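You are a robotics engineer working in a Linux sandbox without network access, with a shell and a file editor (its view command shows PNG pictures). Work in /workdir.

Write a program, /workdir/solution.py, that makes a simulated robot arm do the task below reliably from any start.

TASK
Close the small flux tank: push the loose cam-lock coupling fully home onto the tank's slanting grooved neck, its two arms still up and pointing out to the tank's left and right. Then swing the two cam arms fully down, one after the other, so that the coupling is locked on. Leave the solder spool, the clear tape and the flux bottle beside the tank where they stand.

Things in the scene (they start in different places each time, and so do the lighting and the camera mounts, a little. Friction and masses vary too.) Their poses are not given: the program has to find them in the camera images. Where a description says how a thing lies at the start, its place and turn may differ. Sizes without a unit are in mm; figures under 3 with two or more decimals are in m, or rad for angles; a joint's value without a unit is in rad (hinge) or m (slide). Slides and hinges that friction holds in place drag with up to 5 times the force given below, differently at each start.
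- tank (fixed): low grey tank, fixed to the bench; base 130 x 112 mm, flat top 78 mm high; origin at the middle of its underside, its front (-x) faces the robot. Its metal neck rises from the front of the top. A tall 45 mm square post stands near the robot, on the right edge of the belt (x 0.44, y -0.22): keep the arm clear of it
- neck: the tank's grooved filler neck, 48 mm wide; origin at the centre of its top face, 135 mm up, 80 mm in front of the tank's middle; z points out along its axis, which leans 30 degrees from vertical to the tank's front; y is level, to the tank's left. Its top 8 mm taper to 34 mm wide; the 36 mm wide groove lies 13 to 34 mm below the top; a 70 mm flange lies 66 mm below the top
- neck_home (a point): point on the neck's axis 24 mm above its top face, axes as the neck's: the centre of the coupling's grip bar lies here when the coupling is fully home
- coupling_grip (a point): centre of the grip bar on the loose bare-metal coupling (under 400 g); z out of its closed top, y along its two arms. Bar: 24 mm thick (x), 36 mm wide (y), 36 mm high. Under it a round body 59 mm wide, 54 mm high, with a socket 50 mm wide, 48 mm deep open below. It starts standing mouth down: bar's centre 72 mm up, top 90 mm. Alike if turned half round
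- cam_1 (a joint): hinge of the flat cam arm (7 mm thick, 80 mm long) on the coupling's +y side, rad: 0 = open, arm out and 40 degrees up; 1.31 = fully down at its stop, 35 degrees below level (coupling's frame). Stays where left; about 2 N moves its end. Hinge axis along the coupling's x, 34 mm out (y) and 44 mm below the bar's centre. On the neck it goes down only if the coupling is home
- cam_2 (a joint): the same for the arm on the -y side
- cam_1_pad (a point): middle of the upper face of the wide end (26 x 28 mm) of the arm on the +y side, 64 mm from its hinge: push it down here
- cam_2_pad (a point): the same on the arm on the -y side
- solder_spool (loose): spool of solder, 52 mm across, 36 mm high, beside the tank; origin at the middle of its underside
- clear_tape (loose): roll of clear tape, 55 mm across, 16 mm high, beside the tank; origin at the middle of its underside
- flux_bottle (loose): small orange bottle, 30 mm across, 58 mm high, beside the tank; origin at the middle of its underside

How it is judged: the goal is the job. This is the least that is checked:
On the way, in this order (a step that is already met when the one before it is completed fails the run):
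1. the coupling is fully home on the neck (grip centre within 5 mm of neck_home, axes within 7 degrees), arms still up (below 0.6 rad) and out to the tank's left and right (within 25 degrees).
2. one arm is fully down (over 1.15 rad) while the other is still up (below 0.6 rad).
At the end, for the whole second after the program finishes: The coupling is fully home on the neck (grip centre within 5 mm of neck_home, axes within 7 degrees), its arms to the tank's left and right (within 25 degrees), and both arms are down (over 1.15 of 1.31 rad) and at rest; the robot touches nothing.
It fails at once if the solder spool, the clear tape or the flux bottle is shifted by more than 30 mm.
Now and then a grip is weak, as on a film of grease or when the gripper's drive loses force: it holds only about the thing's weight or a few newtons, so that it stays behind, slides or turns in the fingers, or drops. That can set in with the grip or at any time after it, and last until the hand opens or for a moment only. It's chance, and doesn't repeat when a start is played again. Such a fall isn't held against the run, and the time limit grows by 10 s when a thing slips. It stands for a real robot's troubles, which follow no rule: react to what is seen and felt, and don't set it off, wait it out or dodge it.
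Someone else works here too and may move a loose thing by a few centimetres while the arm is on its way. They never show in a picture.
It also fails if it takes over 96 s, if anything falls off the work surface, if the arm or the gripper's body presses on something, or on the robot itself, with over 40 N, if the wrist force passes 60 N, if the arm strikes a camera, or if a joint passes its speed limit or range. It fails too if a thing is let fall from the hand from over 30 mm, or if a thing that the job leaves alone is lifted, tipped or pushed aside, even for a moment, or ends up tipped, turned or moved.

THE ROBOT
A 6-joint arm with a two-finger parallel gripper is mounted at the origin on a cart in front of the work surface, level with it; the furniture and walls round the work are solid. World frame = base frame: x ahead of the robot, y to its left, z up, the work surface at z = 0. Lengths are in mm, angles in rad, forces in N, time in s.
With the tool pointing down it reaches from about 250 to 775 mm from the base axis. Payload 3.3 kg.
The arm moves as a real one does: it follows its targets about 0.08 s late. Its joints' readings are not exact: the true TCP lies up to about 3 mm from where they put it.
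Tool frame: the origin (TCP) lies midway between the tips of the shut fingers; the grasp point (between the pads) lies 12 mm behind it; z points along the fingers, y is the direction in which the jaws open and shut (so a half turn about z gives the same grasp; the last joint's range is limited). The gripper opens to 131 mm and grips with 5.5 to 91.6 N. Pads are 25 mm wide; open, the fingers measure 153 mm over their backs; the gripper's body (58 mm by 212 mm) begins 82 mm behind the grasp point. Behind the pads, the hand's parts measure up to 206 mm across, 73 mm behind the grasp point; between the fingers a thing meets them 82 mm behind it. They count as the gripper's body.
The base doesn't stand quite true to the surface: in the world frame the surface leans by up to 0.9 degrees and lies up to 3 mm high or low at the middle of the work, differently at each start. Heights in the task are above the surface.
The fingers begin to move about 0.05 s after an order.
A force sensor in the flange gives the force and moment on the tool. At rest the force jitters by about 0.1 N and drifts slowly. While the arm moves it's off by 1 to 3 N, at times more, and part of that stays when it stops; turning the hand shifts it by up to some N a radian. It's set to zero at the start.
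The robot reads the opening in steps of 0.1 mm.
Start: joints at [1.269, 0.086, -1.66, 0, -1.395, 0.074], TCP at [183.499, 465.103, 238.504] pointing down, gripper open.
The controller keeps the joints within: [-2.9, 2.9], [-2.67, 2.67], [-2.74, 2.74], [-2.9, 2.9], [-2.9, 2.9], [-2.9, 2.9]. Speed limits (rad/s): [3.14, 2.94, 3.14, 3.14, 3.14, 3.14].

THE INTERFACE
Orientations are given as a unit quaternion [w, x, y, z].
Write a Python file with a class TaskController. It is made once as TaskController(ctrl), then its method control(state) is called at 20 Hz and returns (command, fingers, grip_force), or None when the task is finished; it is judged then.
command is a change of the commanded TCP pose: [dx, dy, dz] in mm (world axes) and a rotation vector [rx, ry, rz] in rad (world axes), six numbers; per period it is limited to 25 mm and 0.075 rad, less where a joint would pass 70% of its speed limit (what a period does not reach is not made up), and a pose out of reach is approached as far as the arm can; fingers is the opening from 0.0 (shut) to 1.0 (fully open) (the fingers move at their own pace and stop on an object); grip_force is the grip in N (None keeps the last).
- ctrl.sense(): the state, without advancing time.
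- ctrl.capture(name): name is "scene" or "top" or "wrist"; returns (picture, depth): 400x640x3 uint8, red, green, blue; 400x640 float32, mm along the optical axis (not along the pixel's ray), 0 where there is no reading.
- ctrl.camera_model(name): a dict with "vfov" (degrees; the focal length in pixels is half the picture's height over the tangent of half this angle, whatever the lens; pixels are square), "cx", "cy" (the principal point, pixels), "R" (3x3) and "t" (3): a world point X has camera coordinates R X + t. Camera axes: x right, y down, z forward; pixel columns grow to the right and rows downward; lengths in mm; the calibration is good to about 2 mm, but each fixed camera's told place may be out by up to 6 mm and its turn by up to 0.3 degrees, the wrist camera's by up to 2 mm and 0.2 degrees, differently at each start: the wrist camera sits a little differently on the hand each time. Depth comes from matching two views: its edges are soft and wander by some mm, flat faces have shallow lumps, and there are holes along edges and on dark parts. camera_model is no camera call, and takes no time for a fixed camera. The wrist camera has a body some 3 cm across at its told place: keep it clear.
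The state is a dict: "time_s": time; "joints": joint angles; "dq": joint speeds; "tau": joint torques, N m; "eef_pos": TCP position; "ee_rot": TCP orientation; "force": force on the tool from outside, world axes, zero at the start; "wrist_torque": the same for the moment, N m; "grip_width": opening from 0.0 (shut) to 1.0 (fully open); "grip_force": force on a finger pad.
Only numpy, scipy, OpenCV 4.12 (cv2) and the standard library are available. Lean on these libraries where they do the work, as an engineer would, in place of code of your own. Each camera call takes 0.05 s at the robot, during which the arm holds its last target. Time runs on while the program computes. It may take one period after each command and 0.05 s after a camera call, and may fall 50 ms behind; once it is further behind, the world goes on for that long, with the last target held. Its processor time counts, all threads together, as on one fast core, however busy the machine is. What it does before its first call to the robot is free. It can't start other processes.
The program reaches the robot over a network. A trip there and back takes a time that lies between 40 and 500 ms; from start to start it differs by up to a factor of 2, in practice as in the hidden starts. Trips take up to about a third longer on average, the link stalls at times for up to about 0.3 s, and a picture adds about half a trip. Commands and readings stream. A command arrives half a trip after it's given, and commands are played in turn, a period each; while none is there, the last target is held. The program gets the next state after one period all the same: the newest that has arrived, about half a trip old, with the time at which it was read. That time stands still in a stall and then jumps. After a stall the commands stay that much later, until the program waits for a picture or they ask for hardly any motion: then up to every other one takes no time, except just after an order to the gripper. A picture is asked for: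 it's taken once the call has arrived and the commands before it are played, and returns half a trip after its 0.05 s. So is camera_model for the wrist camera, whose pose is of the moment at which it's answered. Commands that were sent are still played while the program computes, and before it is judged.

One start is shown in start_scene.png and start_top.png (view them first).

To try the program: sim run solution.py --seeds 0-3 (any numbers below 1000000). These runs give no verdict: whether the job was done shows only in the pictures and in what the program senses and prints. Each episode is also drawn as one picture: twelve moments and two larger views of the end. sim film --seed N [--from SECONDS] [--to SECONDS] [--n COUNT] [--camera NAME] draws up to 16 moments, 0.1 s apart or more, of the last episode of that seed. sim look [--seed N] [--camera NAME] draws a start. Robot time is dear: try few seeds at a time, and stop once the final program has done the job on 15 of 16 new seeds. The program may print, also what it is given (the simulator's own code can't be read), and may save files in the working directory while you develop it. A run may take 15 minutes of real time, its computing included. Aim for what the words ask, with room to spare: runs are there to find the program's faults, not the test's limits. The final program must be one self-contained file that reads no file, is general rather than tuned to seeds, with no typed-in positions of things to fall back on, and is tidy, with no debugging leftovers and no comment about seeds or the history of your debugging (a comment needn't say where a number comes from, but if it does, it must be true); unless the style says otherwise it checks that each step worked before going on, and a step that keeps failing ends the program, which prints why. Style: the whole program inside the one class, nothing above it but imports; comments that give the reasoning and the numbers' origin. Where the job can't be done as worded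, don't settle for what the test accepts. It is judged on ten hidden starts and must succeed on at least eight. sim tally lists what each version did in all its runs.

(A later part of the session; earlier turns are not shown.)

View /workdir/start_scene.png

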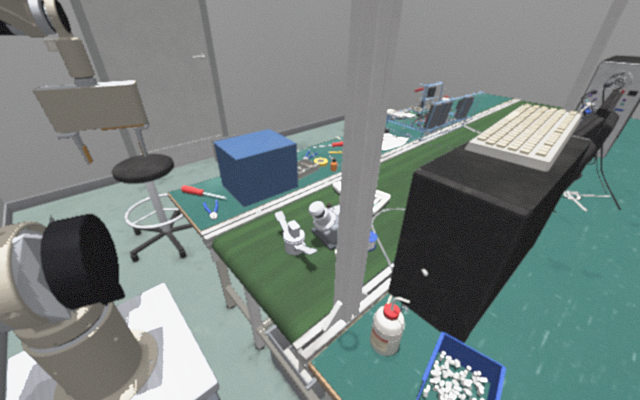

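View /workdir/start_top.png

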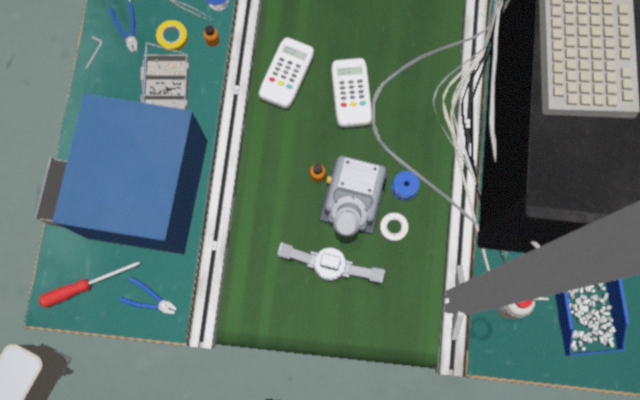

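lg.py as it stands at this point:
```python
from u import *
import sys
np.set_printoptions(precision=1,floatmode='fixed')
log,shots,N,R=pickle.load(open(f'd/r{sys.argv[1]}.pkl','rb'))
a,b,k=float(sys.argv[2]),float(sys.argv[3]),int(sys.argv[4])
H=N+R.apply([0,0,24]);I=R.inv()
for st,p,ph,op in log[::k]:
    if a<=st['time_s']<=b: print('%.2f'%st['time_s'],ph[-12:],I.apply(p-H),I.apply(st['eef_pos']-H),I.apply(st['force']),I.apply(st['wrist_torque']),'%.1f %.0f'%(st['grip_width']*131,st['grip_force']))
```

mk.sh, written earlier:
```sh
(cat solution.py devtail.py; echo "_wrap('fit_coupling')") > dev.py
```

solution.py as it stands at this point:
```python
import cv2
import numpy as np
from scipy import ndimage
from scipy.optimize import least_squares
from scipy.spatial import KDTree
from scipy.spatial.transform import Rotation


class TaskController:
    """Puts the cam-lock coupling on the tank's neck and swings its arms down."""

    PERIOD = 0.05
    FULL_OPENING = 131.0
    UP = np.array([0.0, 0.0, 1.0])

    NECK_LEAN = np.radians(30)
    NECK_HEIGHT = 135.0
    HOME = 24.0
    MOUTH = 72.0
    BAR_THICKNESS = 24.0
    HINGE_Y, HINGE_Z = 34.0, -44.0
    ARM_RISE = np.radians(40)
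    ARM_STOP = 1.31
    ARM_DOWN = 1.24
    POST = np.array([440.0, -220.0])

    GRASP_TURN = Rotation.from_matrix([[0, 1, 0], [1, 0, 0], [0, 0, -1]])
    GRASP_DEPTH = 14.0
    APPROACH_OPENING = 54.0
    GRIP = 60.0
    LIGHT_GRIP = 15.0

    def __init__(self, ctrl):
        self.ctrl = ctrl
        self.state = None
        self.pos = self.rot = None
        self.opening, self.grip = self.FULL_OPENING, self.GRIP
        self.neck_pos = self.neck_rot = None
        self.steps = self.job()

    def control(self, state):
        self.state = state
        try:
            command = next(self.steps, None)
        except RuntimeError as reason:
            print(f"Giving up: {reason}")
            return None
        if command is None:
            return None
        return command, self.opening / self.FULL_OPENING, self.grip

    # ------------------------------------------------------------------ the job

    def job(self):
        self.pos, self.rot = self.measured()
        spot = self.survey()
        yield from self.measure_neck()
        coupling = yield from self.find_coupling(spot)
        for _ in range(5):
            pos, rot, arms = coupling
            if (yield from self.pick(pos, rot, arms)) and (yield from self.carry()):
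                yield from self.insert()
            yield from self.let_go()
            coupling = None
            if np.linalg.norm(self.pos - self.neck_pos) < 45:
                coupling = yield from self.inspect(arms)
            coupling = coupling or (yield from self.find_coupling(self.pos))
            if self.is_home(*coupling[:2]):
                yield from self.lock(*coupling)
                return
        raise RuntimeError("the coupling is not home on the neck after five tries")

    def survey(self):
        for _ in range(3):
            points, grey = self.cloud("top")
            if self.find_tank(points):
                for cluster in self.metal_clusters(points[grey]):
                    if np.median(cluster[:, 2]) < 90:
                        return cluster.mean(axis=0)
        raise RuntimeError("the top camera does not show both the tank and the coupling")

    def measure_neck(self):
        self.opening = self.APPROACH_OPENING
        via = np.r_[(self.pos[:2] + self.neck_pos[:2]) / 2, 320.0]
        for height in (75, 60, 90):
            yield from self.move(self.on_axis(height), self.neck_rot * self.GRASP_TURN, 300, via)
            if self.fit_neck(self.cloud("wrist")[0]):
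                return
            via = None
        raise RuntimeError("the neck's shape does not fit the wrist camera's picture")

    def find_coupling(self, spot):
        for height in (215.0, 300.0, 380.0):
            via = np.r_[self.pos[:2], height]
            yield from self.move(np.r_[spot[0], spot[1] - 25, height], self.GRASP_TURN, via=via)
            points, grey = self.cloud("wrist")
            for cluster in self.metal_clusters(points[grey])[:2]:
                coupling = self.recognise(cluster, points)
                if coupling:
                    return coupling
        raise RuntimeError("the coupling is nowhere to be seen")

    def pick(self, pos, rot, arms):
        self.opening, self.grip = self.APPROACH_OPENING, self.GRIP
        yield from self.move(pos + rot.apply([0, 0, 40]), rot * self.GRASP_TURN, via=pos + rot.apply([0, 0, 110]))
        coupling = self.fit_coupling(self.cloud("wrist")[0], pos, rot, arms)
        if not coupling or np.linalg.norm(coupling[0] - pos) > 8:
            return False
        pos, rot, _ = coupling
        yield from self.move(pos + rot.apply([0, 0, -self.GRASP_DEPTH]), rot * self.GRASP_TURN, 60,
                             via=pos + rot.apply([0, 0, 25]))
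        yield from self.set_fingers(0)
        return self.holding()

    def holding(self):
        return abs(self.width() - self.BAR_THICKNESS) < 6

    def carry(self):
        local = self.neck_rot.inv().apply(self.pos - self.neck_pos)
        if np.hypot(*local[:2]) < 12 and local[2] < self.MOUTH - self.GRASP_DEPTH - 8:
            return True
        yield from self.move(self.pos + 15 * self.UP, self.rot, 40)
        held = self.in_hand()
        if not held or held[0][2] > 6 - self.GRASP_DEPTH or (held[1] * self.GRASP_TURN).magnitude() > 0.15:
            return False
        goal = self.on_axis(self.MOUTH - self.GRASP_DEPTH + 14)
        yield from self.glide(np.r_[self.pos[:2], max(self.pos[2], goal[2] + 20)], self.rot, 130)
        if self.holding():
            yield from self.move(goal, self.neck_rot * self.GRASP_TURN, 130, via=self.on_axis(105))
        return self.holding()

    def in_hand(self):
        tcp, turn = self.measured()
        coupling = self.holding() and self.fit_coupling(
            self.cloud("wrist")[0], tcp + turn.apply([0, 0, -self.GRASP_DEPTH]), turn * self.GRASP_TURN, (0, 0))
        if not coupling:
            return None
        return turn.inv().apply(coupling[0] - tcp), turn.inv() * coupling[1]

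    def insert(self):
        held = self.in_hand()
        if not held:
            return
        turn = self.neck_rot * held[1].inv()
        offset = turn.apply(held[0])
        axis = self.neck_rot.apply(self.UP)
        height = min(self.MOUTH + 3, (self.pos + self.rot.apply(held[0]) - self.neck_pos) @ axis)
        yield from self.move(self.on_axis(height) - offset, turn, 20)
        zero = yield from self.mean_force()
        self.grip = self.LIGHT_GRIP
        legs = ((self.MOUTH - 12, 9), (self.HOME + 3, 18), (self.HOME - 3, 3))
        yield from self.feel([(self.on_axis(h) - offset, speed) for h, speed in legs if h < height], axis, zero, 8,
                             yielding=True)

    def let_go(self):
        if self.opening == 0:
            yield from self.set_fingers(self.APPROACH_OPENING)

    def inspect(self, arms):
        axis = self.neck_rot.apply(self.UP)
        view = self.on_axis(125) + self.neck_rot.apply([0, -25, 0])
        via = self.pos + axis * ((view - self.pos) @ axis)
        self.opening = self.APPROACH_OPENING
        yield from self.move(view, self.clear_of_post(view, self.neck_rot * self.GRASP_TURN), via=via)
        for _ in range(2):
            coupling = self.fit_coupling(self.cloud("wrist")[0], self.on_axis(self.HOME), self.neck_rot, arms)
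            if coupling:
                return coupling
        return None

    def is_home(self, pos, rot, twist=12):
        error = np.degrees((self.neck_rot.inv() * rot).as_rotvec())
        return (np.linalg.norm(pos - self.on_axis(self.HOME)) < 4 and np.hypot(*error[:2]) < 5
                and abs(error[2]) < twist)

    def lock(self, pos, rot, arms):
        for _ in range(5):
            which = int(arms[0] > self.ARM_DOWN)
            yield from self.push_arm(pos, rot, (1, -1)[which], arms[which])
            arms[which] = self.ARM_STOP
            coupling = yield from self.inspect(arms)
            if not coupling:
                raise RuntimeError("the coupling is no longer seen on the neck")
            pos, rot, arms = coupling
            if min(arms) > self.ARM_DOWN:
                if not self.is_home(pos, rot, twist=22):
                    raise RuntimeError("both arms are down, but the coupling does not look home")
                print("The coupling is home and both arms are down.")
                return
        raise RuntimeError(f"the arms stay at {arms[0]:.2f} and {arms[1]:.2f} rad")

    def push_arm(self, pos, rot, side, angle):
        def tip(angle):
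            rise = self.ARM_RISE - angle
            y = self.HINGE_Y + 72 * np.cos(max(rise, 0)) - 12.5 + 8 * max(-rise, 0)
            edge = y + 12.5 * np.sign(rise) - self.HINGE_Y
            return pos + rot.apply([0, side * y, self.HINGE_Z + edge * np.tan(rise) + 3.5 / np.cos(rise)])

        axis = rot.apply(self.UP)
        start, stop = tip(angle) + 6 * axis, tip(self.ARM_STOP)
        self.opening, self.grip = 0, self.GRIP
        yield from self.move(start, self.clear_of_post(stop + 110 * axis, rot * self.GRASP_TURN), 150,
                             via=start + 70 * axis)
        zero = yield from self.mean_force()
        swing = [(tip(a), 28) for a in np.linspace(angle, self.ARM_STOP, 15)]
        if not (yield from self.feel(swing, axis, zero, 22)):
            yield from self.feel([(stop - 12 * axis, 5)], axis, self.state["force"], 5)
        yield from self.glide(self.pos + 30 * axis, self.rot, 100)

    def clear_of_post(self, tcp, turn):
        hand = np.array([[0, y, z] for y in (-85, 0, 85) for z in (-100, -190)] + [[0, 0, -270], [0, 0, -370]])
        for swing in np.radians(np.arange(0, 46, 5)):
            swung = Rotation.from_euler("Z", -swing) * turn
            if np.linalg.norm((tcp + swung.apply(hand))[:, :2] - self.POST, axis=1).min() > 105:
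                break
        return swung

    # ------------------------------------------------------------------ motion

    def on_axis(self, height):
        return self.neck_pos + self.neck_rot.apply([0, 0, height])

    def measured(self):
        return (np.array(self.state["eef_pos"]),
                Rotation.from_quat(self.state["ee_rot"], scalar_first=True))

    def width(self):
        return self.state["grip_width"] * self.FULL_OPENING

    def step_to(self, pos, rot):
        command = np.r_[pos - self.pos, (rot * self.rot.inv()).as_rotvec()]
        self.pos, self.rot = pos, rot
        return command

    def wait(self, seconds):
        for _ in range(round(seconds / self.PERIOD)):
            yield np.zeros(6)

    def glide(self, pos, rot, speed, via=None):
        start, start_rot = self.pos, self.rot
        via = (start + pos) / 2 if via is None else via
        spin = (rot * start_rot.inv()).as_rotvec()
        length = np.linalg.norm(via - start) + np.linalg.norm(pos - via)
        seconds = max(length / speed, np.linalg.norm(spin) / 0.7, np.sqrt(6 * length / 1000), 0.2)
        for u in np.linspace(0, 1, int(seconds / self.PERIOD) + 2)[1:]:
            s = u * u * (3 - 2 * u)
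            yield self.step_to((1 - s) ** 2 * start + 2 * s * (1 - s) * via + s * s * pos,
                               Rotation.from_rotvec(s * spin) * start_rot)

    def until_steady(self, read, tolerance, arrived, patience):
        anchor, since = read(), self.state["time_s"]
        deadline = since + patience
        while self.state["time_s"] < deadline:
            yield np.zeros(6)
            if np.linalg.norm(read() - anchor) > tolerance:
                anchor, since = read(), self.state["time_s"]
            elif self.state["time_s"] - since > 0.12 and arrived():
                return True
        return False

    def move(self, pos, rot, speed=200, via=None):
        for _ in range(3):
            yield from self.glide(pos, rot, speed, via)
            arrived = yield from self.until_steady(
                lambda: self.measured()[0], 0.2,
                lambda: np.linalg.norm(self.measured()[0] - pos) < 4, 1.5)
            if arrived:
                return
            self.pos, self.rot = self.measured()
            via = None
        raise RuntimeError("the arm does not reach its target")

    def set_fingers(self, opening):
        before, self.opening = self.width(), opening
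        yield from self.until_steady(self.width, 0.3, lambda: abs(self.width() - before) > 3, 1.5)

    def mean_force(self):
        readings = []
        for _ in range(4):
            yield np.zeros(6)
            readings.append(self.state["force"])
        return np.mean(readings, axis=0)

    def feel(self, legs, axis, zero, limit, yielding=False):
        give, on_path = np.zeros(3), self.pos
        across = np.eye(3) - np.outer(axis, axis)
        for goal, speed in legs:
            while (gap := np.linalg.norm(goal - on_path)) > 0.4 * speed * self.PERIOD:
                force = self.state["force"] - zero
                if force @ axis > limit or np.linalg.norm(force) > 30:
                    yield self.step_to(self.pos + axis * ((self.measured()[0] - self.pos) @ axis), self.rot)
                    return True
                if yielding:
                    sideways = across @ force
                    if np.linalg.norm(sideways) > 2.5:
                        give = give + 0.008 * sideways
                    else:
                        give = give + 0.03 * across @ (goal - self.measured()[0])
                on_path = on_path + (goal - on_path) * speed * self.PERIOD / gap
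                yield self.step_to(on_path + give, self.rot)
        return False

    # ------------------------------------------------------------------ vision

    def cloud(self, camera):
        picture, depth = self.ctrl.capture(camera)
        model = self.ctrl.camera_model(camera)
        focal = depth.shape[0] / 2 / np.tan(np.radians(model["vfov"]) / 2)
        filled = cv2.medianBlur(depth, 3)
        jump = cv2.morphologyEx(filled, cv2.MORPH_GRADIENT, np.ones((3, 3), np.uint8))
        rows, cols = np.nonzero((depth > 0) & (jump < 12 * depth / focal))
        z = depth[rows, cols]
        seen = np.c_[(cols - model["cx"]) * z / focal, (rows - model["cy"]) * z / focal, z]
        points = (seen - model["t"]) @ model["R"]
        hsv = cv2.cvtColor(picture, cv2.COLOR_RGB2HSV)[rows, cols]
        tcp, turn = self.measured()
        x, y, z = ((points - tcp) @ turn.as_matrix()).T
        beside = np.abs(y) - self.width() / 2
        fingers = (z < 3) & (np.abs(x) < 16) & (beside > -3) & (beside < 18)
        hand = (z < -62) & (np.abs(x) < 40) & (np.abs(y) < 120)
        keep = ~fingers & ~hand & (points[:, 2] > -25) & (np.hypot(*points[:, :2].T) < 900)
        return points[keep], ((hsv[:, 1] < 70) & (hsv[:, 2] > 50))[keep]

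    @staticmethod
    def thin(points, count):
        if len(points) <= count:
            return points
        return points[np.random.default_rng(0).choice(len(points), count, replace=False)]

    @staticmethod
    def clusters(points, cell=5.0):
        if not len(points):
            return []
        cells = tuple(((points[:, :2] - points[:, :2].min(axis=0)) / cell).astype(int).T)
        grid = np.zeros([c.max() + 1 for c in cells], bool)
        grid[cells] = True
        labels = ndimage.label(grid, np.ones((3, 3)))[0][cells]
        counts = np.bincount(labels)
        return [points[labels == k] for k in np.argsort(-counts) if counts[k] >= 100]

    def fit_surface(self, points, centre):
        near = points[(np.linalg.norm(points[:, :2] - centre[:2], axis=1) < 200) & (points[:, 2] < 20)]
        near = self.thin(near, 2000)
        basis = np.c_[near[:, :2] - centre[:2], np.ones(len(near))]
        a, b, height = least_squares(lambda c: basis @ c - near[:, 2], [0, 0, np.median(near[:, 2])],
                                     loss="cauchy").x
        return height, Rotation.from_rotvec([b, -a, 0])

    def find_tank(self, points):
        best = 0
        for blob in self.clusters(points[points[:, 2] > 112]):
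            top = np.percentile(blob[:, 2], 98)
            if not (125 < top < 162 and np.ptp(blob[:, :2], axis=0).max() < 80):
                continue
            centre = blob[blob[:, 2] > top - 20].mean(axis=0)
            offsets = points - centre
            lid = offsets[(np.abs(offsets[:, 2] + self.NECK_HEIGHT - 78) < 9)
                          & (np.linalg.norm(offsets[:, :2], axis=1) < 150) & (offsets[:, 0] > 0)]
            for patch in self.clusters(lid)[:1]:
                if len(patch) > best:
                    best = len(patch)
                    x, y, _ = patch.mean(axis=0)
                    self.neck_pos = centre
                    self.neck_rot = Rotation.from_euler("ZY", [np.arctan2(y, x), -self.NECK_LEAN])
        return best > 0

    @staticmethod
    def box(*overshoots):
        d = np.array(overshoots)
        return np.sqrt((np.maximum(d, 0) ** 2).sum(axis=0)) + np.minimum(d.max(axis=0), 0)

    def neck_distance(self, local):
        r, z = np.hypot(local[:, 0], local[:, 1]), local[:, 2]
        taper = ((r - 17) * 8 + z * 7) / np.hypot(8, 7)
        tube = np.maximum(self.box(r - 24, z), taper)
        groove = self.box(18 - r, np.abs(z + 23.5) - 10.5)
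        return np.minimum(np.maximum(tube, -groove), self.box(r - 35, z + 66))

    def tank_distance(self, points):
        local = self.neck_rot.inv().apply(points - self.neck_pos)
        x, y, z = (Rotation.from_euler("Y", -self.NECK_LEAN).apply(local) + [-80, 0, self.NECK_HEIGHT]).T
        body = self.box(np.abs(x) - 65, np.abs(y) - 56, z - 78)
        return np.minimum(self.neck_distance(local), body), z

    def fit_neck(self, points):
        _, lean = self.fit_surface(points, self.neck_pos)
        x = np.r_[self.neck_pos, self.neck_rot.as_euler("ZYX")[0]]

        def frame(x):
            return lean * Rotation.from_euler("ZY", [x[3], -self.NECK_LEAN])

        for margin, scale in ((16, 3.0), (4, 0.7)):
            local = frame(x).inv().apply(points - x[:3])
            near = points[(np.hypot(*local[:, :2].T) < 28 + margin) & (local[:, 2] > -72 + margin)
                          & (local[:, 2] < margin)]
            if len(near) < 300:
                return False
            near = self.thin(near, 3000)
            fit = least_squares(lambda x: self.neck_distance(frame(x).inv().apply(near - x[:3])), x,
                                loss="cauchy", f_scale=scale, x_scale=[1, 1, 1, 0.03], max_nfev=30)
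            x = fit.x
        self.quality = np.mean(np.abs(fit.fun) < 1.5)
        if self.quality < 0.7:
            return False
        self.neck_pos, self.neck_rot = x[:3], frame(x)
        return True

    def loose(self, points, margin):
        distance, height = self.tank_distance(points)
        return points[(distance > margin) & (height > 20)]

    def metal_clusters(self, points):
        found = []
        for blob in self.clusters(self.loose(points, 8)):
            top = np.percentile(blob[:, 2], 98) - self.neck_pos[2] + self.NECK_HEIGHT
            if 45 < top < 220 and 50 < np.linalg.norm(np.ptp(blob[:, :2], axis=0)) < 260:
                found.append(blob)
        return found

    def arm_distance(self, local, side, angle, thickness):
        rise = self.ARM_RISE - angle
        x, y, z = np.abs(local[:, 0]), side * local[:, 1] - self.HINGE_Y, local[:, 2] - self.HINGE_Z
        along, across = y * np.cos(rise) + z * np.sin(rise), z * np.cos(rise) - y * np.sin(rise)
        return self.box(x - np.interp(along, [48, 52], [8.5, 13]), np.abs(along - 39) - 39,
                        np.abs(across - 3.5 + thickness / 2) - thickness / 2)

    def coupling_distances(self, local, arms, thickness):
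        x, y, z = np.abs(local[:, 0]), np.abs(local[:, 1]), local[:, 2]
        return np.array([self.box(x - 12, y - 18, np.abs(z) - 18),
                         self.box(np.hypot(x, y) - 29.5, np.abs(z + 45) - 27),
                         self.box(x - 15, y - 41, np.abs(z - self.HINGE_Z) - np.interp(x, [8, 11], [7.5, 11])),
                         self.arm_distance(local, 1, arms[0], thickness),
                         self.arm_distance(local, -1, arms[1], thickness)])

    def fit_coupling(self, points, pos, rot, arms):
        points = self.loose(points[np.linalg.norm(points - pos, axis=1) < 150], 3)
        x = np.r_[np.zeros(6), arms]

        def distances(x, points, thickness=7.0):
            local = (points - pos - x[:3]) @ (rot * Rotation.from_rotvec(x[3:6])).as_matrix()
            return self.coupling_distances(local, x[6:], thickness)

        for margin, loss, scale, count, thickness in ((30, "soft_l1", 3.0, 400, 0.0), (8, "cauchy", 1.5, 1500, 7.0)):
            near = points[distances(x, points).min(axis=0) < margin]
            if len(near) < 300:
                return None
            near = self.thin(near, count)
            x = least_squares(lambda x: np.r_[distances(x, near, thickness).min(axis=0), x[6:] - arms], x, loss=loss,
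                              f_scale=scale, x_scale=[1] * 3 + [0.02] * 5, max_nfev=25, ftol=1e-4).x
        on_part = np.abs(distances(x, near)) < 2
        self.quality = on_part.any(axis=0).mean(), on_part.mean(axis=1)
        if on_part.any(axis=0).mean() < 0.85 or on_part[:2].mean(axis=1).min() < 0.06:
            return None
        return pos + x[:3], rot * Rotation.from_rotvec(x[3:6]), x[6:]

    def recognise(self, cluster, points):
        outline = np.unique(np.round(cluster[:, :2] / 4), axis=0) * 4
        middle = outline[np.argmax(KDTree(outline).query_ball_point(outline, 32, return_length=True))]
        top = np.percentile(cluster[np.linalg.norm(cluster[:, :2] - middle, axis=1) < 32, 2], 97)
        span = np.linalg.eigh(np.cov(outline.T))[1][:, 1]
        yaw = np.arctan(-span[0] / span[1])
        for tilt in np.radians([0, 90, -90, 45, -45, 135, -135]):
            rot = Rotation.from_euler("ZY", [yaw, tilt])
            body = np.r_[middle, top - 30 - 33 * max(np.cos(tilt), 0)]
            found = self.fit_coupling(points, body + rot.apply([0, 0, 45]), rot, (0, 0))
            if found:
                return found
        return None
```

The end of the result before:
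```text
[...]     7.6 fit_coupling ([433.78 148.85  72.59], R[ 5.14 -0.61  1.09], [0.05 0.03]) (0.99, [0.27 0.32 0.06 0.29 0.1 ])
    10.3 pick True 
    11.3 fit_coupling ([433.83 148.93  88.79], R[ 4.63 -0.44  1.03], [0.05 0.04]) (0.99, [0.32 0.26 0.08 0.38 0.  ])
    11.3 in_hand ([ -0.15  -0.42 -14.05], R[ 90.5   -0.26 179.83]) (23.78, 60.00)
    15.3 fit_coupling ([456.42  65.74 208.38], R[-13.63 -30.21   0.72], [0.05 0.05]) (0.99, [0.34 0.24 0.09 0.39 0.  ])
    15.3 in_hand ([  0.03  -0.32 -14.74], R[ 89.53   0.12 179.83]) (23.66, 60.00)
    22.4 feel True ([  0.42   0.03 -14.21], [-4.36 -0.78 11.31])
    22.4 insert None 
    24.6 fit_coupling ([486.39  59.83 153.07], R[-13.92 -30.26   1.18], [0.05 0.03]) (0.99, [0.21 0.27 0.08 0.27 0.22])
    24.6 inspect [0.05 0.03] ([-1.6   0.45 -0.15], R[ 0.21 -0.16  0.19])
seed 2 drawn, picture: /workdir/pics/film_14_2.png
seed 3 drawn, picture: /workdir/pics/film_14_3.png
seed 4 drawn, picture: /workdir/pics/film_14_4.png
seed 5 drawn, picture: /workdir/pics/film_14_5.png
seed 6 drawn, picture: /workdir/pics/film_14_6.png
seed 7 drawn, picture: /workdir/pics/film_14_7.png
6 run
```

```bash
cd /workdir; python3 - <<'E'
s=open('solution.py').read()
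old='''            while (gap := np.linalg.norm(goal - on_path)) > 0.4 * speed * self.PERIOD:
'''
assert old in s
s=s.replace(old,'''            count = round(np.linalg.norm(goal - on_path) / (speed * self.PERIOD))
            for on_path in np.linspace(on_path, goal, count + 1)[1:]:
''').replace('''                on_path = on_path + (goal - on_path) * speed * self.PERIOD / gap
''','')
open('solution.py','w').write(s)
E
sh mk.sh; sim run dev.py --seeds 3-4 | grep -v fit_coupling
```

```text
seed 3: ran (49.08 s, 0.48 s of it while the program computed)
  peaks (forces smoothed over 0.04 s; joint_speed as a share of its limit): {'wrist_N': 24.9, 'joint_speed': 0.36}; upsets: ['coupling was moved 25 mm at 2.0 s']
  printed:
    0.0 find_tank True ([621.55 -18.97 131.06], R[ -3.18 -30.     0.  ])
    3.5 fit_neck True ([611.8  -16.79 132.77], R[ -2.26 -30.62   0.7 ])0.97
    6.1 find_coupling ([459.09  46.83  68.95], R[-34.36  -0.65   0.71], [-0.   0.2]) 
    11.5 pick True 
    12.5 in_hand ([ -0.47   0.51 -13.88], R[  89.56    0.19 -179.96]) (23.78, 59.99)
    16.4 in_hand ([ -0.54   0.32 -13.67], R[ 89.98   0.   179.98]) (23.66, 59.99)
    23.5 feel True ([  0.09   0.45 -13.82], [-4.07  0.37 10.2 ])
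    23.5 insert None 
    25.6 inspect [-0.    0.19] ([-1.93  0.92 -0.06], R[-0.3  -0.32 -0.03])
    31.8 feel False ([ -1.84  98.78 -67.1 ], [-0.2  -3.08  7.16])
    34.2 feel False ([ -1.81 100.1  -86.58], [-0.35 -0.78  6.69])
    37.0 inspect [1.3  0.19] ([-1.61  0.61 -0.13], R[-0.65 -0.17 -0.26])
    42.8 feel False ([ -2.43 -95.73 -66.31], [0.43 2.48 7.37])
    44.7 feel True ([ -2.32 -97.92 -83.6 ], [-0.96  1.49 13.58])
    47.0 inspect [1.31 1.31] ([-1.46  0.27 -0.1 ], R[ 0.21 -0.18 -0.15])
    The coupling is home and both arms are down.
    log 611_-16
seed 4: ran (47.15 s, 0.77 s of it while the program computed)
  peaks (forces smoothed over 0.04 s; joint_speed as a share of its limit): {'wrist_N': 30.95, 'joint_speed': 0.5}
  printed:
    0.0 find_tank True ([541.49 157.18 129.23], R[-19.05 -30.    -0.  ])
    3.0 fit_neck True ([539.97 156.8  134.42], R[-19.05 -29.32   0.27])0.97
    5.7 find_coupling ([445.15 152.77  72.97], R[-7.18  0.33 -0.  ], [0.14 0.19]) 
    10.8 pick True 
    11.8 in_hand ([ -0.34   0.1  -14.08], R[  89.25    0.24 -179.99]) (23.78, 60.00)
    15.6 in_hand ([ -0.61   0.09 -13.93], R[  89.34    0.08 -179.98]) (23.66, 59.99)
    22.7 feel True ([  0.04   0.72 -13.82], [-4.61 -1.31 14.78])
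    22.7 insert None 
    25.3 inspect [0.14 0.19] ([-0.57  0.64 -0.28], R[ 0.99 -0.01  0.02])
    30.9 feel False ([ -1.96  98.52 -67.75], [-0.88 -0.59  3.4 ])
    32.6 feel True ([ -1.57  99.69 -82.67], [-1.13 -1.    9.56])
    35.6 inspect [1.31 0.19] ([-0.1   0.32 -0.28], R[-0.68  0.12  0.06])
    41.2 feel False ([  1.96 -93.1  -63.03], [-0.14  4.06 11.5 ])
    42.7 feel True ([  1.04 -95.8  -80.25], [ 0.62  0.9  18.17])
    45.0 inspect [1.31 1.31] ([-0.97  0.39  0.79], R[-0.75 -0.5   0.14])
    The coupling is home and both arms are down.
    log 539_156
seed 3 drawn, picture: /workdir/pics/film_16_3.png
seed 4 drawn, picture: /workdir/pics/film_16_4.png
2 run
```

View /workdir/pics/film_16_3.png

```bash
cd /workdir; sim film --seed 3 --from 38 --to 46 --n 6 --camera top; python3 lg.py 539_156 21.8 23.6 2; python3 lg.py 539_156 41 44 3
```

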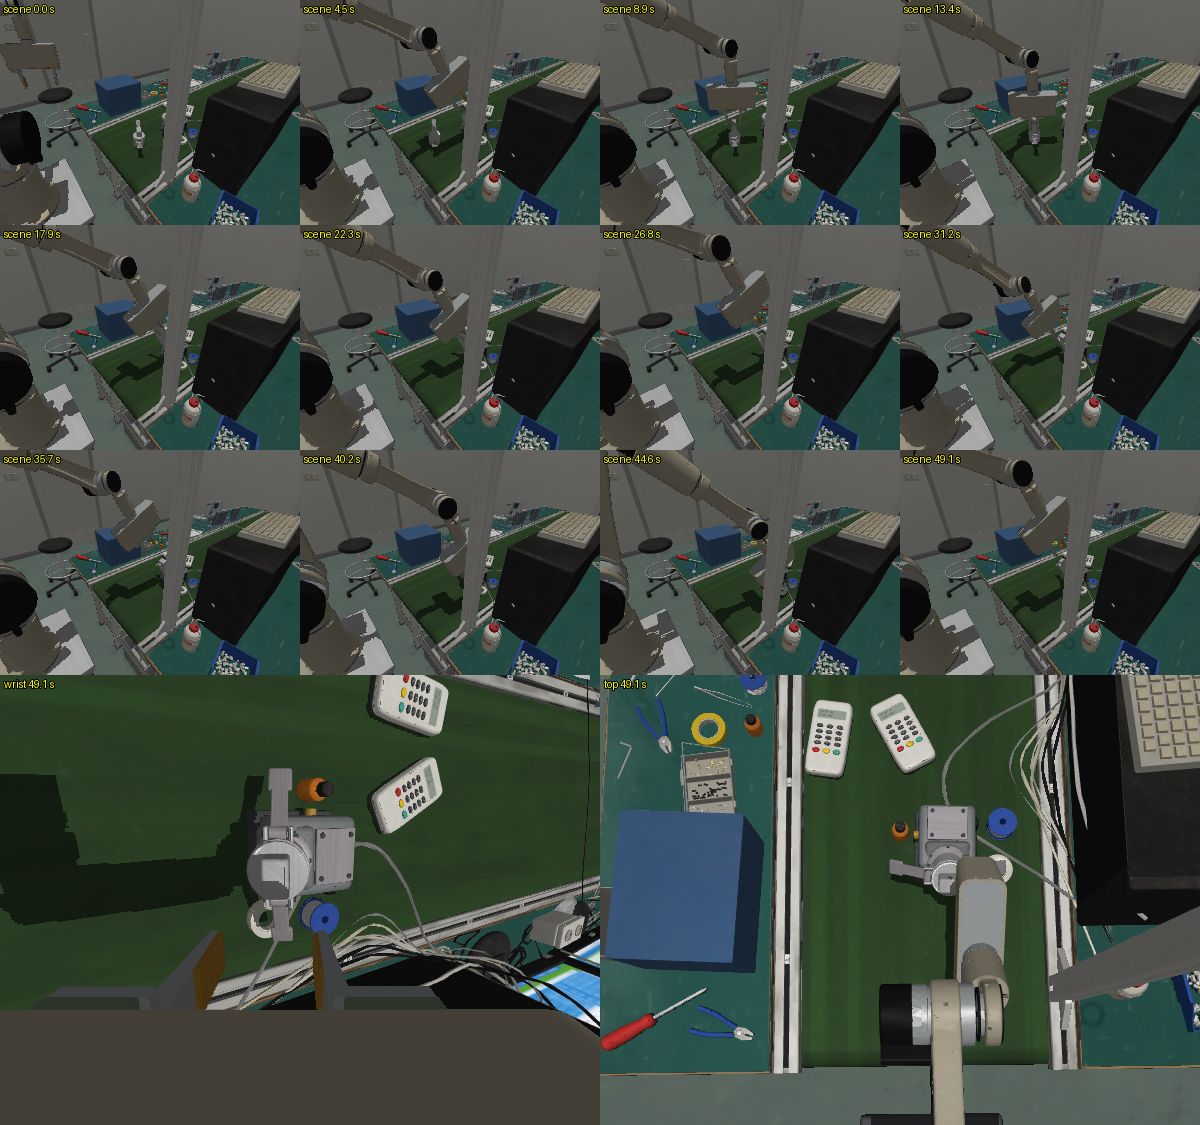

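```text
picture: /workdir/pics/part_0_3.png
21.82 /insert/feel [ -0.3   0.4 -13.2] [ -0.0   0.7 -11.6] [-2.2  0.4 -3.1] [-0.0  1.0 -0.0] 23.9 15
21.93 /insert/feel [ -0.3   0.4 -13.5] [ -0.0   0.7 -11.9] [-2.4  0.3 -2.7] [-0.0  1.0 -0.0] 23.9 15
22.02 /insert/feel [ -0.3   0.4 -13.8] [ -0.0   0.7 -12.3] [-2.2  0.7 -2.8] [-0.0  1.0 -0.0] 23.9 15
22.13 /insert/feel [ -0.3   0.4 -14.1] [ -0.0   0.7 -12.6] [-2.3  0.3 -3.1] [-0.0  1.0 -0.0] 23.9 15
22.23 /insert/feel [ -0.4   0.4 -14.4] [ -0.0   0.7 -12.8] [-2.0  0.6 -3.2] [ 0.0  1.0 -0.0] 23.9 15
22.30 /insert/feel [ -0.4   0.4 -14.7] [  0.0   0.7 -13.1] [-2.2  0.5 -3.3] [0.0 1.0 0.0] 23.9 15
22.43 /insert/feel [ -0.4   0.4 -15.0] [ -0.1   0.6 -13.5] [-2.1  0.9 -3.3] [ 0.0  1.0 -0.0] 23.9 15
22.53 /insert/feel [ -0.4   0.4 -15.3] [ -0.2   0.5 -13.8] [-3.6 -0.1  4.6] [-0.1  1.3 -0.0] 23.9 15
22.62 /insert/feel [ -0.4   0.4 -15.6] [ -0.0   0.6 -13.8] [-2.9 -0.6  3.7] [-0.1  1.1 -0.0] 23.9 15
22.73  [ -0.4   0.4 -13.8] [  0.0   0.7 -13.8] [-4.6 -1.3 14.8] [-0.2  1.6  0.0] 23.9 15
22.82  [ -0.4   0.4 -13.8] [  0.0   0.7 -13.8] [-6.2 -2.0 19.5] [-0.3  1.8  0.0] 23.9 15
22.93  [ -0.4   0.4 -13.8] [  0.2   0.8 -13.8] [-5.7 -2.7 23.2] [-0.5  1.7 -0.0] 23.9 15
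23.02  [ -0.4   0.4 -13.8] [  0.2   0.9 -13.9] [-5.5 -2.0 23.7] [-0.4  1.8  0.0] 23.9 15
23.12  [ -0.4   0.4 -13.8] [  0.2   0.9 -13.9] [0.0 0.7 0.0] [ 0.0  0.6 -0.0] 36.6 0
23.23  [ -0.4   0.4 -13.8] [  0.2   0.8 -14.0] [-0.6  0.2 -0.3] [-0.0  0.7 -0.0] 51.8 0
23.33  [ -0.4   0.4 -13.8] [  0.2   0.9 -14.0] [-0.4  0.1 -0.4] [-0.0  0.6 -0.0] 53.7 0
23.43  [ -0.4   0.4 -13.8] [  0.2   0.8 -14.0] [-0.6 -0.1 -0.3] [-0.0  0.7 -0.0] 54.0 0
23.53 /inspect [-0.4  0.4 -6.8] [  0.2   0.9 -14.0] [-0.8 -0.0  0.0] [-0.0  0.6 -0.0] 54.0 0
41.00 /feel [ -1.4 -97.4 -70.5] [  1.8 -92.1 -56.5] [-2.0  5.7 12.1] [1.4 0.9 0.0] 0.5 5
41.15 /feel [ -1.4 -97.8 -75.0] [  2.0 -92.6 -60.5] [-1.9  4.6 11.8] [1.1 0.8 0.0] 0.5 5
41.27 /feel [ -1.4 -98.0 -77.0] [  1.9 -93.2 -63.5] [ 0.2  3.4 11.3] [1.0 0.6 0.0] 0.5 5
41.45 /feel [ -1.4 -98.0 -77.8] [  1.9 -94.1 -68.5] [-0.1  2.7 11.0] [0.7 0.6 0.0] 0.5 4
41.60 /feel [ -1.4 -98.0 -78.5] [  1.6 -95.1 -73.1] [-0.5  1.2 10.3] [ 0.4  0.5 -0.0] 0.5 4
41.75 /feel [ -1.4 -98.0 -79.3] [  1.3 -95.7 -75.7] [ 0.7  1.3 10.5] [ 0.4  0.3 -0.0] 0.5 4
41.90 /feel [ -1.4 -98.0 -80.0] [  1.4 -95.6 -76.2] [ 0.4  1.3 10.4] [ 0.4  0.5 -0.0] 0.5 4
42.04 /feel [ -1.4 -98.0 -80.8] [  1.3 -95.6 -76.9] [ 0.2  1.1 10.6] [ 0.4  0.5 -0.0] 0.5 4
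42.20 /feel [ -1.4 -98.0 -81.5] [  1.2 -95.7 -77.8] [ 0.7  0.8 10.7] [ 0.4  0.4 -0.0] 0.5 4
42.34 /feel [ -1.4 -98.0 -82.3] [  1.1 -95.8 -78.5] [ 0.8  1.0 10.6] [ 0.3  0.4 -0.0] 0.5 4
42.50 /feel [ -1.4 -98.0 -83.0] [  1.0 -95.9 -79.3] [ 0.9  1.0 10.4] [ 0.3  0.3 -0.0] 0.5 4
42.64 /feel [ -1.5 -98.0 -83.8] [  1.0 -95.9 -80.0] [ 0.7  0.7 16.1] [ 0.4  0.5 -0.0] 0.5 6
42.80  [ -1.4 -98.0 -76.4] [  1.1 -95.7 -80.6] [ 0.2  0.8 21.3] [0.4 0.6 0.0] 0.5 8
42.94  [ -1.4 -98.0 -62.7] [  1.1 -95.6 -81.1] [-0.4  0.7 26.9] [0.5 0.7 0.0] 0.5 10
43.10  [ -1.4 -98.0 -51.2] [  1.2 -95.4 -81.5] [-0.9  0.9 29.5] [ 0.5  0.7 -0.0] 0.5 11
43.25 /inspect [ -1.4 -98.0 -44.3] [  0.7 -97.5 -78.3] [-0.8 -0.3 -1.9] [ 0.0  0.7 -0.0] 0.5 0
43.39 /inspect [ -1.4 -97.1 -18.2] [ -1.3 -99.5 -66.2] [-0.7 -0.7 -1.3] [ 0.0  0.7 -0.0] 0.5 0
43.55 /inspect [ -1.3 -93.1  18.0] [  0.6 -97.5 -50.7] [ 0.0 -0.0 -0.1] [0.0 0.6 0.0] 0.5 0
43.70 /inspect [ -1.1 -84.0  53.2] [ -1.3 -98.2 -44.4] [-0.6  0.6 -2.7] [ 0.0  0.7 -0.0] 18.5 0
43.84 /inspect [ -0.8 -69.6  79.6] [ -3.9 -98.9 -22.8] [ 0.2  0.0 -3.4] [ 0.0  0.6 -0.0] 48.6 0
43.98 /inspect [ -0.5 -51.9  94.6] [ -5.6 -96.8  10.4] [-0.8 -0.1 -1.4] [-0.0  0.7 -0.0] 53.7 0
```

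View /workdir/pics/part_0_3.png

```bash
cd /workdir; sim run dev.py --seeds 8-15 | grep -v -e fit_coupling -e drawn -e find_tank -e 'insert None'
```

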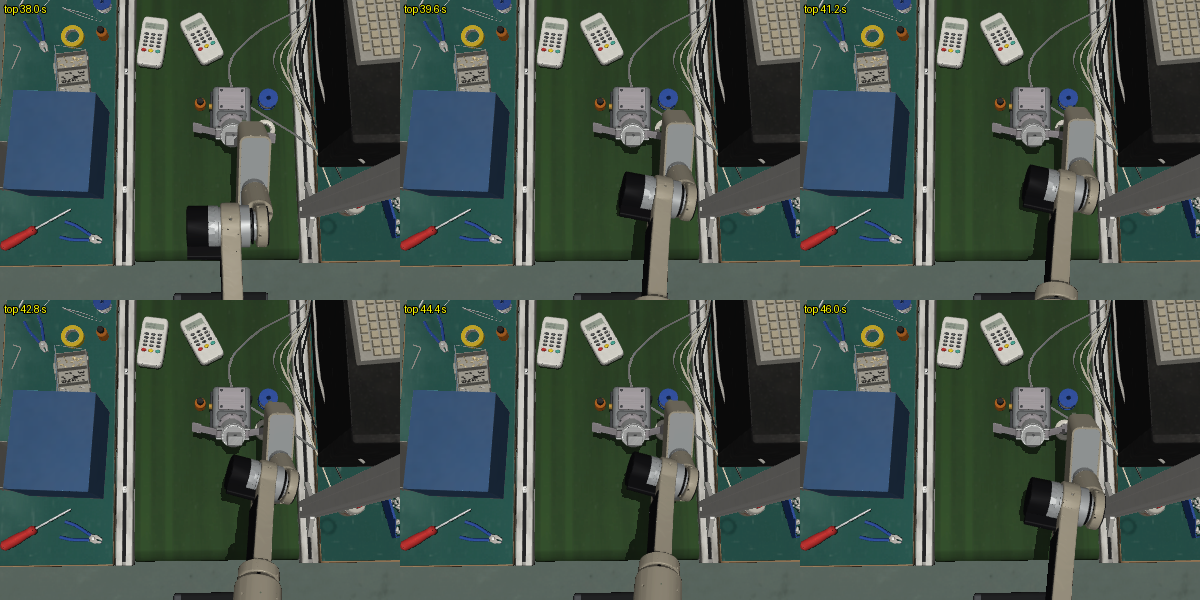

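```text
seed 8: ran (53.83 s, 0.72 s of it while the program computed)
  peaks (forces smoothed over 0.04 s; joint_speed as a share of its limit): {'wrist_N': 30.73, 'joint_speed': 0.36}; upsets: ['coupling was moved 16 mm at 7.6 s']
  printed:
    3.4 fit_neck True ([510.44  78.89 133.82], R[  3.68 -29.67   0.54])0.97
    6.2 find_coupling ([431.27  20.61  72.86], R[-5.37  0.09  0.22], [0.18 0.03]) 
    8.4 pick False 
    10.5 find_coupling ([442.64  32.93  72.79], R[-5.26  0.66  0.31], [0.19 0.02]) 
    15.7 pick True 
    16.6 in_hand ([ -0.72  -0.07 -13.31], R[ 89.46   0.01 180.  ]) (23.78, 59.99)
    20.1 in_hand ([ -0.71   0.05 -13.6 ], R[  89.72    0.26 -179.78]) (23.66, 59.99)
    27.2 feel True ([  0.51   0.59 -13.48], [-3.35 -0.76 11.18])
    29.7 inspect [0.18 0.03] ([-1.64  0.9  -0.04], R[-0.06 -0.06  0.05])
    35.5 feel False ([ -4.03  97.29 -66.86], [ 1.07 -3.88 10.79])
    37.9 feel False ([ -4.1   99.19 -86.6 ], [ 0.11 -1.59 10.25])
    41.0 inspect [1.31 0.03] ([-0.58  0.58 -0.05], R[ 0.23 -0.13  0.03])
    46.9 feel False ([  0.32 -96.63 -66.72], [-0.09  0.49  2.48])
    48.8 feel True ([  0.74 -98.01 -83.48], [0.08 0.69 9.09])
    51.7 inspect [1.32 1.31] ([-0.88 -0.36 -0.07], R[1.46 0.1  0.2 ])
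    The coupling is home and both arms are down.
    log 510_78
seed 9: ran (9.96 s, 0.38 s of it while the program computed)
  peaks (forces smoothed over 0.04 s; joint_speed as a share of its limit): {'wrist_N': 1.43, 'joint_speed': 0.43}
  printed:
    3.7 fit_neck False ([547.67   1.08 130.99], R[  5.61 -30.     0.  ])0.41
    5.3 fit_neck False ([547.67   1.08 130.99], R[  5.61 -30.     0.  ])0.41
    7.7 fit_neck False ([547.67   1.08 130.99], R[  5.61 -30.     0.  ])0.40
    Giving up: the neck's shape does not fit the wrist camera's picture
    log 547_1
seed 10: ran (50.82 s, 0.67 s of it while the program computed)
  peaks (forces smoothed over 0.04 s; joint_speed as a share of its limit): {'wrist_N': 26.57, 'joint_speed': 0.48}
  printed:
    3.6 fit_neck True ([610.47  80.2  133.86], R[-16.38 -29.     0.62])0.98
    6.7 find_coupling ([529.65  12.13  73.65], R[10.51  0.3   0.84], [0.05 0.17]) 
    12.2 pick True 
    13.2 in_hand ([ -0.7   -1.31 -13.5 ], R[  90.24   -0.01 -179.76]) (23.78, 59.80)
    17.4 in_hand ([ -0.97  -0.9  -13.71], R[  90.12    0.16 -179.8 ]) (23.78, 59.80)
    25.0 feel True ([  1.76   1.   -13.85], [-4.36 -1.26  9.64])
    27.5 inspect [0.05 0.17] ([-1.82  0.65  0.11], R[ 0.03 -0.53  0.16])
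    33.8 feel False ([ -1.04  97.98 -62.12], [ 0.26 -1.82  2.59])
    36.1 feel True ([ -0.35  99.59 -84.23], [ 0.1  -1.98  9.41])
    39.1 inspect [1.31 0.17] ([-0.66  0.47 -0.31], R[-1.75 -0.05 -0.  ])
    44.4 feel False ([ -2.08 -94.07 -62.98], [-0.39  3.9   9.73])
    46.2 feel True ([ -2.22 -96.32 -82.47], [-1.15  1.44 16.78])
    48.4 inspect [1.31 1.32] ([-1.17 -0.6  -0.16], R[ 0.57 -0.21  0.01])
    The coupling is home and both arms are down.
    log 610_80
seed 11: ran (50.52 s, 0.67 s of it while the program computed)
  peaks (forces smoothed over 0.04 s; joint_speed as a share of its limit): {'wrist_N': 26.49, 'joint_speed': 0.39}
  printed:
    3.5 fit_neck True ([581.77  -1.89 130.35], R[-20.06 -30.35   0.17])0.97
    6.3 find_coupling ([521.23  94.77  67.11], R[-44.88   0.06   0.27], [0.2  0.04]) 
    12.4 pick True 
    13.5 in_hand ([ -0.03   1.02 -14.4 ], R[ 89.95  -0.18 179.83]) (23.78, 59.93)
    17.7 in_hand ([  0.23   1.37 -14.51], R[ 91.25  -0.38 179.78]) (23.78, 59.93)
    24.9 feel True ([ -0.58   0.   -14.22], [-5.94 -1.23 11.43])
    27.2 inspect [0.2  0.04] ([0.62 0.66 0.14], R[ 1.15 -0.06  0.01])
    33.0 feel False ([ -1.06  98.16 -64.43], [-1.17 -1.08  4.44])
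    34.9 feel True ([ -0.54  99.44 -82.59], [-1.42 -1.46 11.12])
    37.7 inspect [1.31 0.04] ([-0.07  0.61 -0.37], R[-0.23  0.34  0.15])
    43.6 feel False ([ -3.34 -95.84 -66.83], [-1.25  1.72  8.82])
    45.4 feel True ([ -3.6  -97.39 -83.6 ], [-2.42  0.78 15.52])
    48.2 inspect [1.3  1.32] ([-1.74  0.1  -0.22], R[-0.17 -0.33 -0.2 ])
    The coupling is home and both arms are down.
    log 581_-1
seed 12: ran (48.1 s, 0.44 s of it while the program computed)
  peaks (forces smoothed over 0.04 s; joint_speed as a share of its limit): {'wrist_N': 24.24, 'joint_speed': 0.45}
  printed:
    3.4 fit_neck True ([541.86  93.3  135.4 ], R[-15.14 -30.32   0.22])0.97
    5.9 find_coupling ([430.2   30.5   73.04], R[ 1.87 -0.45 -0.27], [0.13 0.19]) 
    10.7 pick True 
    11.7 in_hand ([ -0.46  -0.04 -14.07], R[ 89.96  -0.13 179.76]) (23.78, 59.90)
    15.6 in_hand ([ -0.38   0.09 -14.27], R[ 89.27   0.01 179.83]) (23.78, 59.90)
    22.7 feel True ([ -0.15   0.39 -14.44], [-4.76 -0.13  7.56])
    25.4 inspect [0.14 0.19] ([-2.31  0.42 -0.34], R[-1.46 -0.12 -0.05])
    31.1 feel False ([ -0.19  94.92 -67.85], [ 0.29 -3.16  7.76])
    33.5 feel True ([  0.24  96.66 -86.41], [-0.98 -2.41 14.3 ])
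    36.7 inspect [1.32 0.18] ([-2.48  0.45 -0.43], R[-2.79 -0.35  0.12])
    42.0 feel False ([ -7.92 -96.02 -67.72], [2.09 3.79 9.77])
    43.9 feel True ([ -9.16 -97.99 -84.76], [-0.42  1.28 16.78])
    46.0 inspect [1.31 1.32] ([-1.97  0.   -0.22], R[-1.73 -0.28 -0.28])
    The coupling is home and both arms are down.
    log 541_93
seed 13: ran (53.82 s, 0.57 s of it while the program computed)
  peaks (forces smoothed over 0.04 s; joint_speed as a share of its limit): {'wrist_N': 33.27, 'joint_speed': 0.39}; upsets: ['coupling was moved 32 mm at 2.0 s']
  printed:
    3.5 fit_neck True ([578.07 131.62 135.73], R[-12.95 -29.28   0.95])0.97
    6.4 find_coupling ([460.72 153.42  75.18], R[-22.96   0.33   0.57], [0.05 0.15]) 
    13.0 pick True 
    14.2 in_hand ([  0.06   1.55 -14.6 ], R[ 89.85  -0.1  179.97]) (23.78, 59.93)
    18.4 in_hand ([ -0.23   1.53 -13.92], R[  89.51   -0.01 -179.98]) (23.78, 59.93)
    26.6 feel True ([ -1.1    0.49 -14.3 ], [-4.96 -0.98  6.07])
    29.4 inspect [0.05 0.15] ([-1.88  1.23  0.22], R[-0.68 -0.32 -0.15])
    35.8 feel False ([  0.94  97.44 -61.6 ], [ 0.14 -6.12 12.  ])
    38.2 feel False ([  0.93 100.4  -84.44], [-1.56 -2.24 10.82])
    41.2 inspect [1.29 0.15] ([-1.88  0.85 -0.06], R[-2.45 -0.2  -0.26])
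    46.9 feel False ([ -7.37 -94.9  -61.43], [-0.03  2.68  5.67])
    49.0 feel True ([ -5.36 -97.49 -83.15], [-3.36  0.62 12.33])
    51.3 inspect [1.29 1.31] ([0.65 0.35 0.56], R[ 1.67  0.04 -0.1 ])
    The coupling is home and both arms are down.
    log 578_131
seed 14: ran (50.78 s, 0.63 s of it while the program computed)
  peaks (forces smoothed over 0.04 s; joint_speed as a share of its limit): {'wrist_N': 30.75, 'joint_speed': 0.35}
  printed:
    3.3 fit_neck True ([568.75  90.47 133.96], R[  6.38 -30.16   0.22])0.97
    6.0 find_coupling ([425.68 109.72  70.82], R[20.46 -0.7   0.2 ], [0.1  0.17]) 
    11.8 pick True 
    12.8 in_hand ([ -0.71   0.26 -13.27], R[  89.76   -0.   -179.84]) (23.78, 59.94)
    16.8 in_hand ([ -0.66  -0.12 -13.5 ], R[  90.31    0.06 -179.81]) (23.78, 59.94)
    24.1 feel True ([  0.4    0.58 -13.93], [-5.69 -0.48 13.88])
    26.4 inspect [0.09 0.18] ([-0.55  1.21 -0.  ], R[ 0.53 -0.23 -0.08])
    32.7 feel False ([ -0.92  99.24 -65.06], [-0.12 -1.92  6.41])
    35.1 feel False ([ -0.78 100.93 -85.65], [ 0.25 -0.97  6.52])
    38.2 inspect [1.31 0.17] ([ 0.47  0.75 -0.42], R[-0.05  0.37  0.01])
    44.3 feel False ([  0.22 -96.29 -65.27], [0.44 1.8  4.53])
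    46.2 feel True ([  0.63 -97.99 -83.54], [ 0.34  1.53 11.62])
    48.5 inspect [1.31 1.31] ([-1.5   0.34 -0.04], R[ 0.31 -0.44 -0.07])
    The coupling is home and both arms are down.
    log 568_90
seed 15: ran (50.66 s, 0.58 s of it while the program computed)
  peaks (forces smoothed over 0.04 s; joint_speed as a share of its limit): {'wrist_N': 19.38, 'joint_speed': 0.45}
  printed:
    3.5 fit_neck True ([610.42  56.59 131.68], R[-19.77 -29.58   0.99])0.97
    7.3 find_coupling ([514.04 -66.41  69.74], R[-8.95  0.06  1.14], [0.07 0.17]) 
    12.4 pick True 
    13.5 in_hand ([ -0.64  -1.54 -14.81], R[  90.08   -0.16 -179.82]) (23.78, 59.97)
    17.6 in_hand ([ -0.75  -2.08 -14.5 ], R[  89.94    0.39 -179.92]) (23.66, 59.97)
    24.8 feel True ([  2.02   0.54 -14.8 ], [-4.21 -0.64  8.99])
    27.4 inspect [0.07 0.17] ([-1.68  0.51 -0.03], R[-0.55 -0.56  0.14])
    33.6 feel False ([ -0.65  94.99 -66.77], [ 0.7  -3.71  8.3 ])
    35.8 feel True ([ -0.27  96.94 -85.41], [-0.69 -2.49 14.65])
    38.7 inspect [1.31 0.18] ([-0.91  0.62 -0.62], R[-2.24  0.3  -0.11])
    44.0 feel False ([ -5.01 -96.6  -65.37], [-0.59  2.21  4.28])
    46.2 feel True ([ -4.78 -97.61 -85.23], [-0.42  0.78 11.64])
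    48.4 inspect [1.31 1.31] ([-0.58 -0.15  0.05], R[-0.73 -0.16  0.08])
    The coupling is home and both arms are down.
    log 610_56
8 run
```

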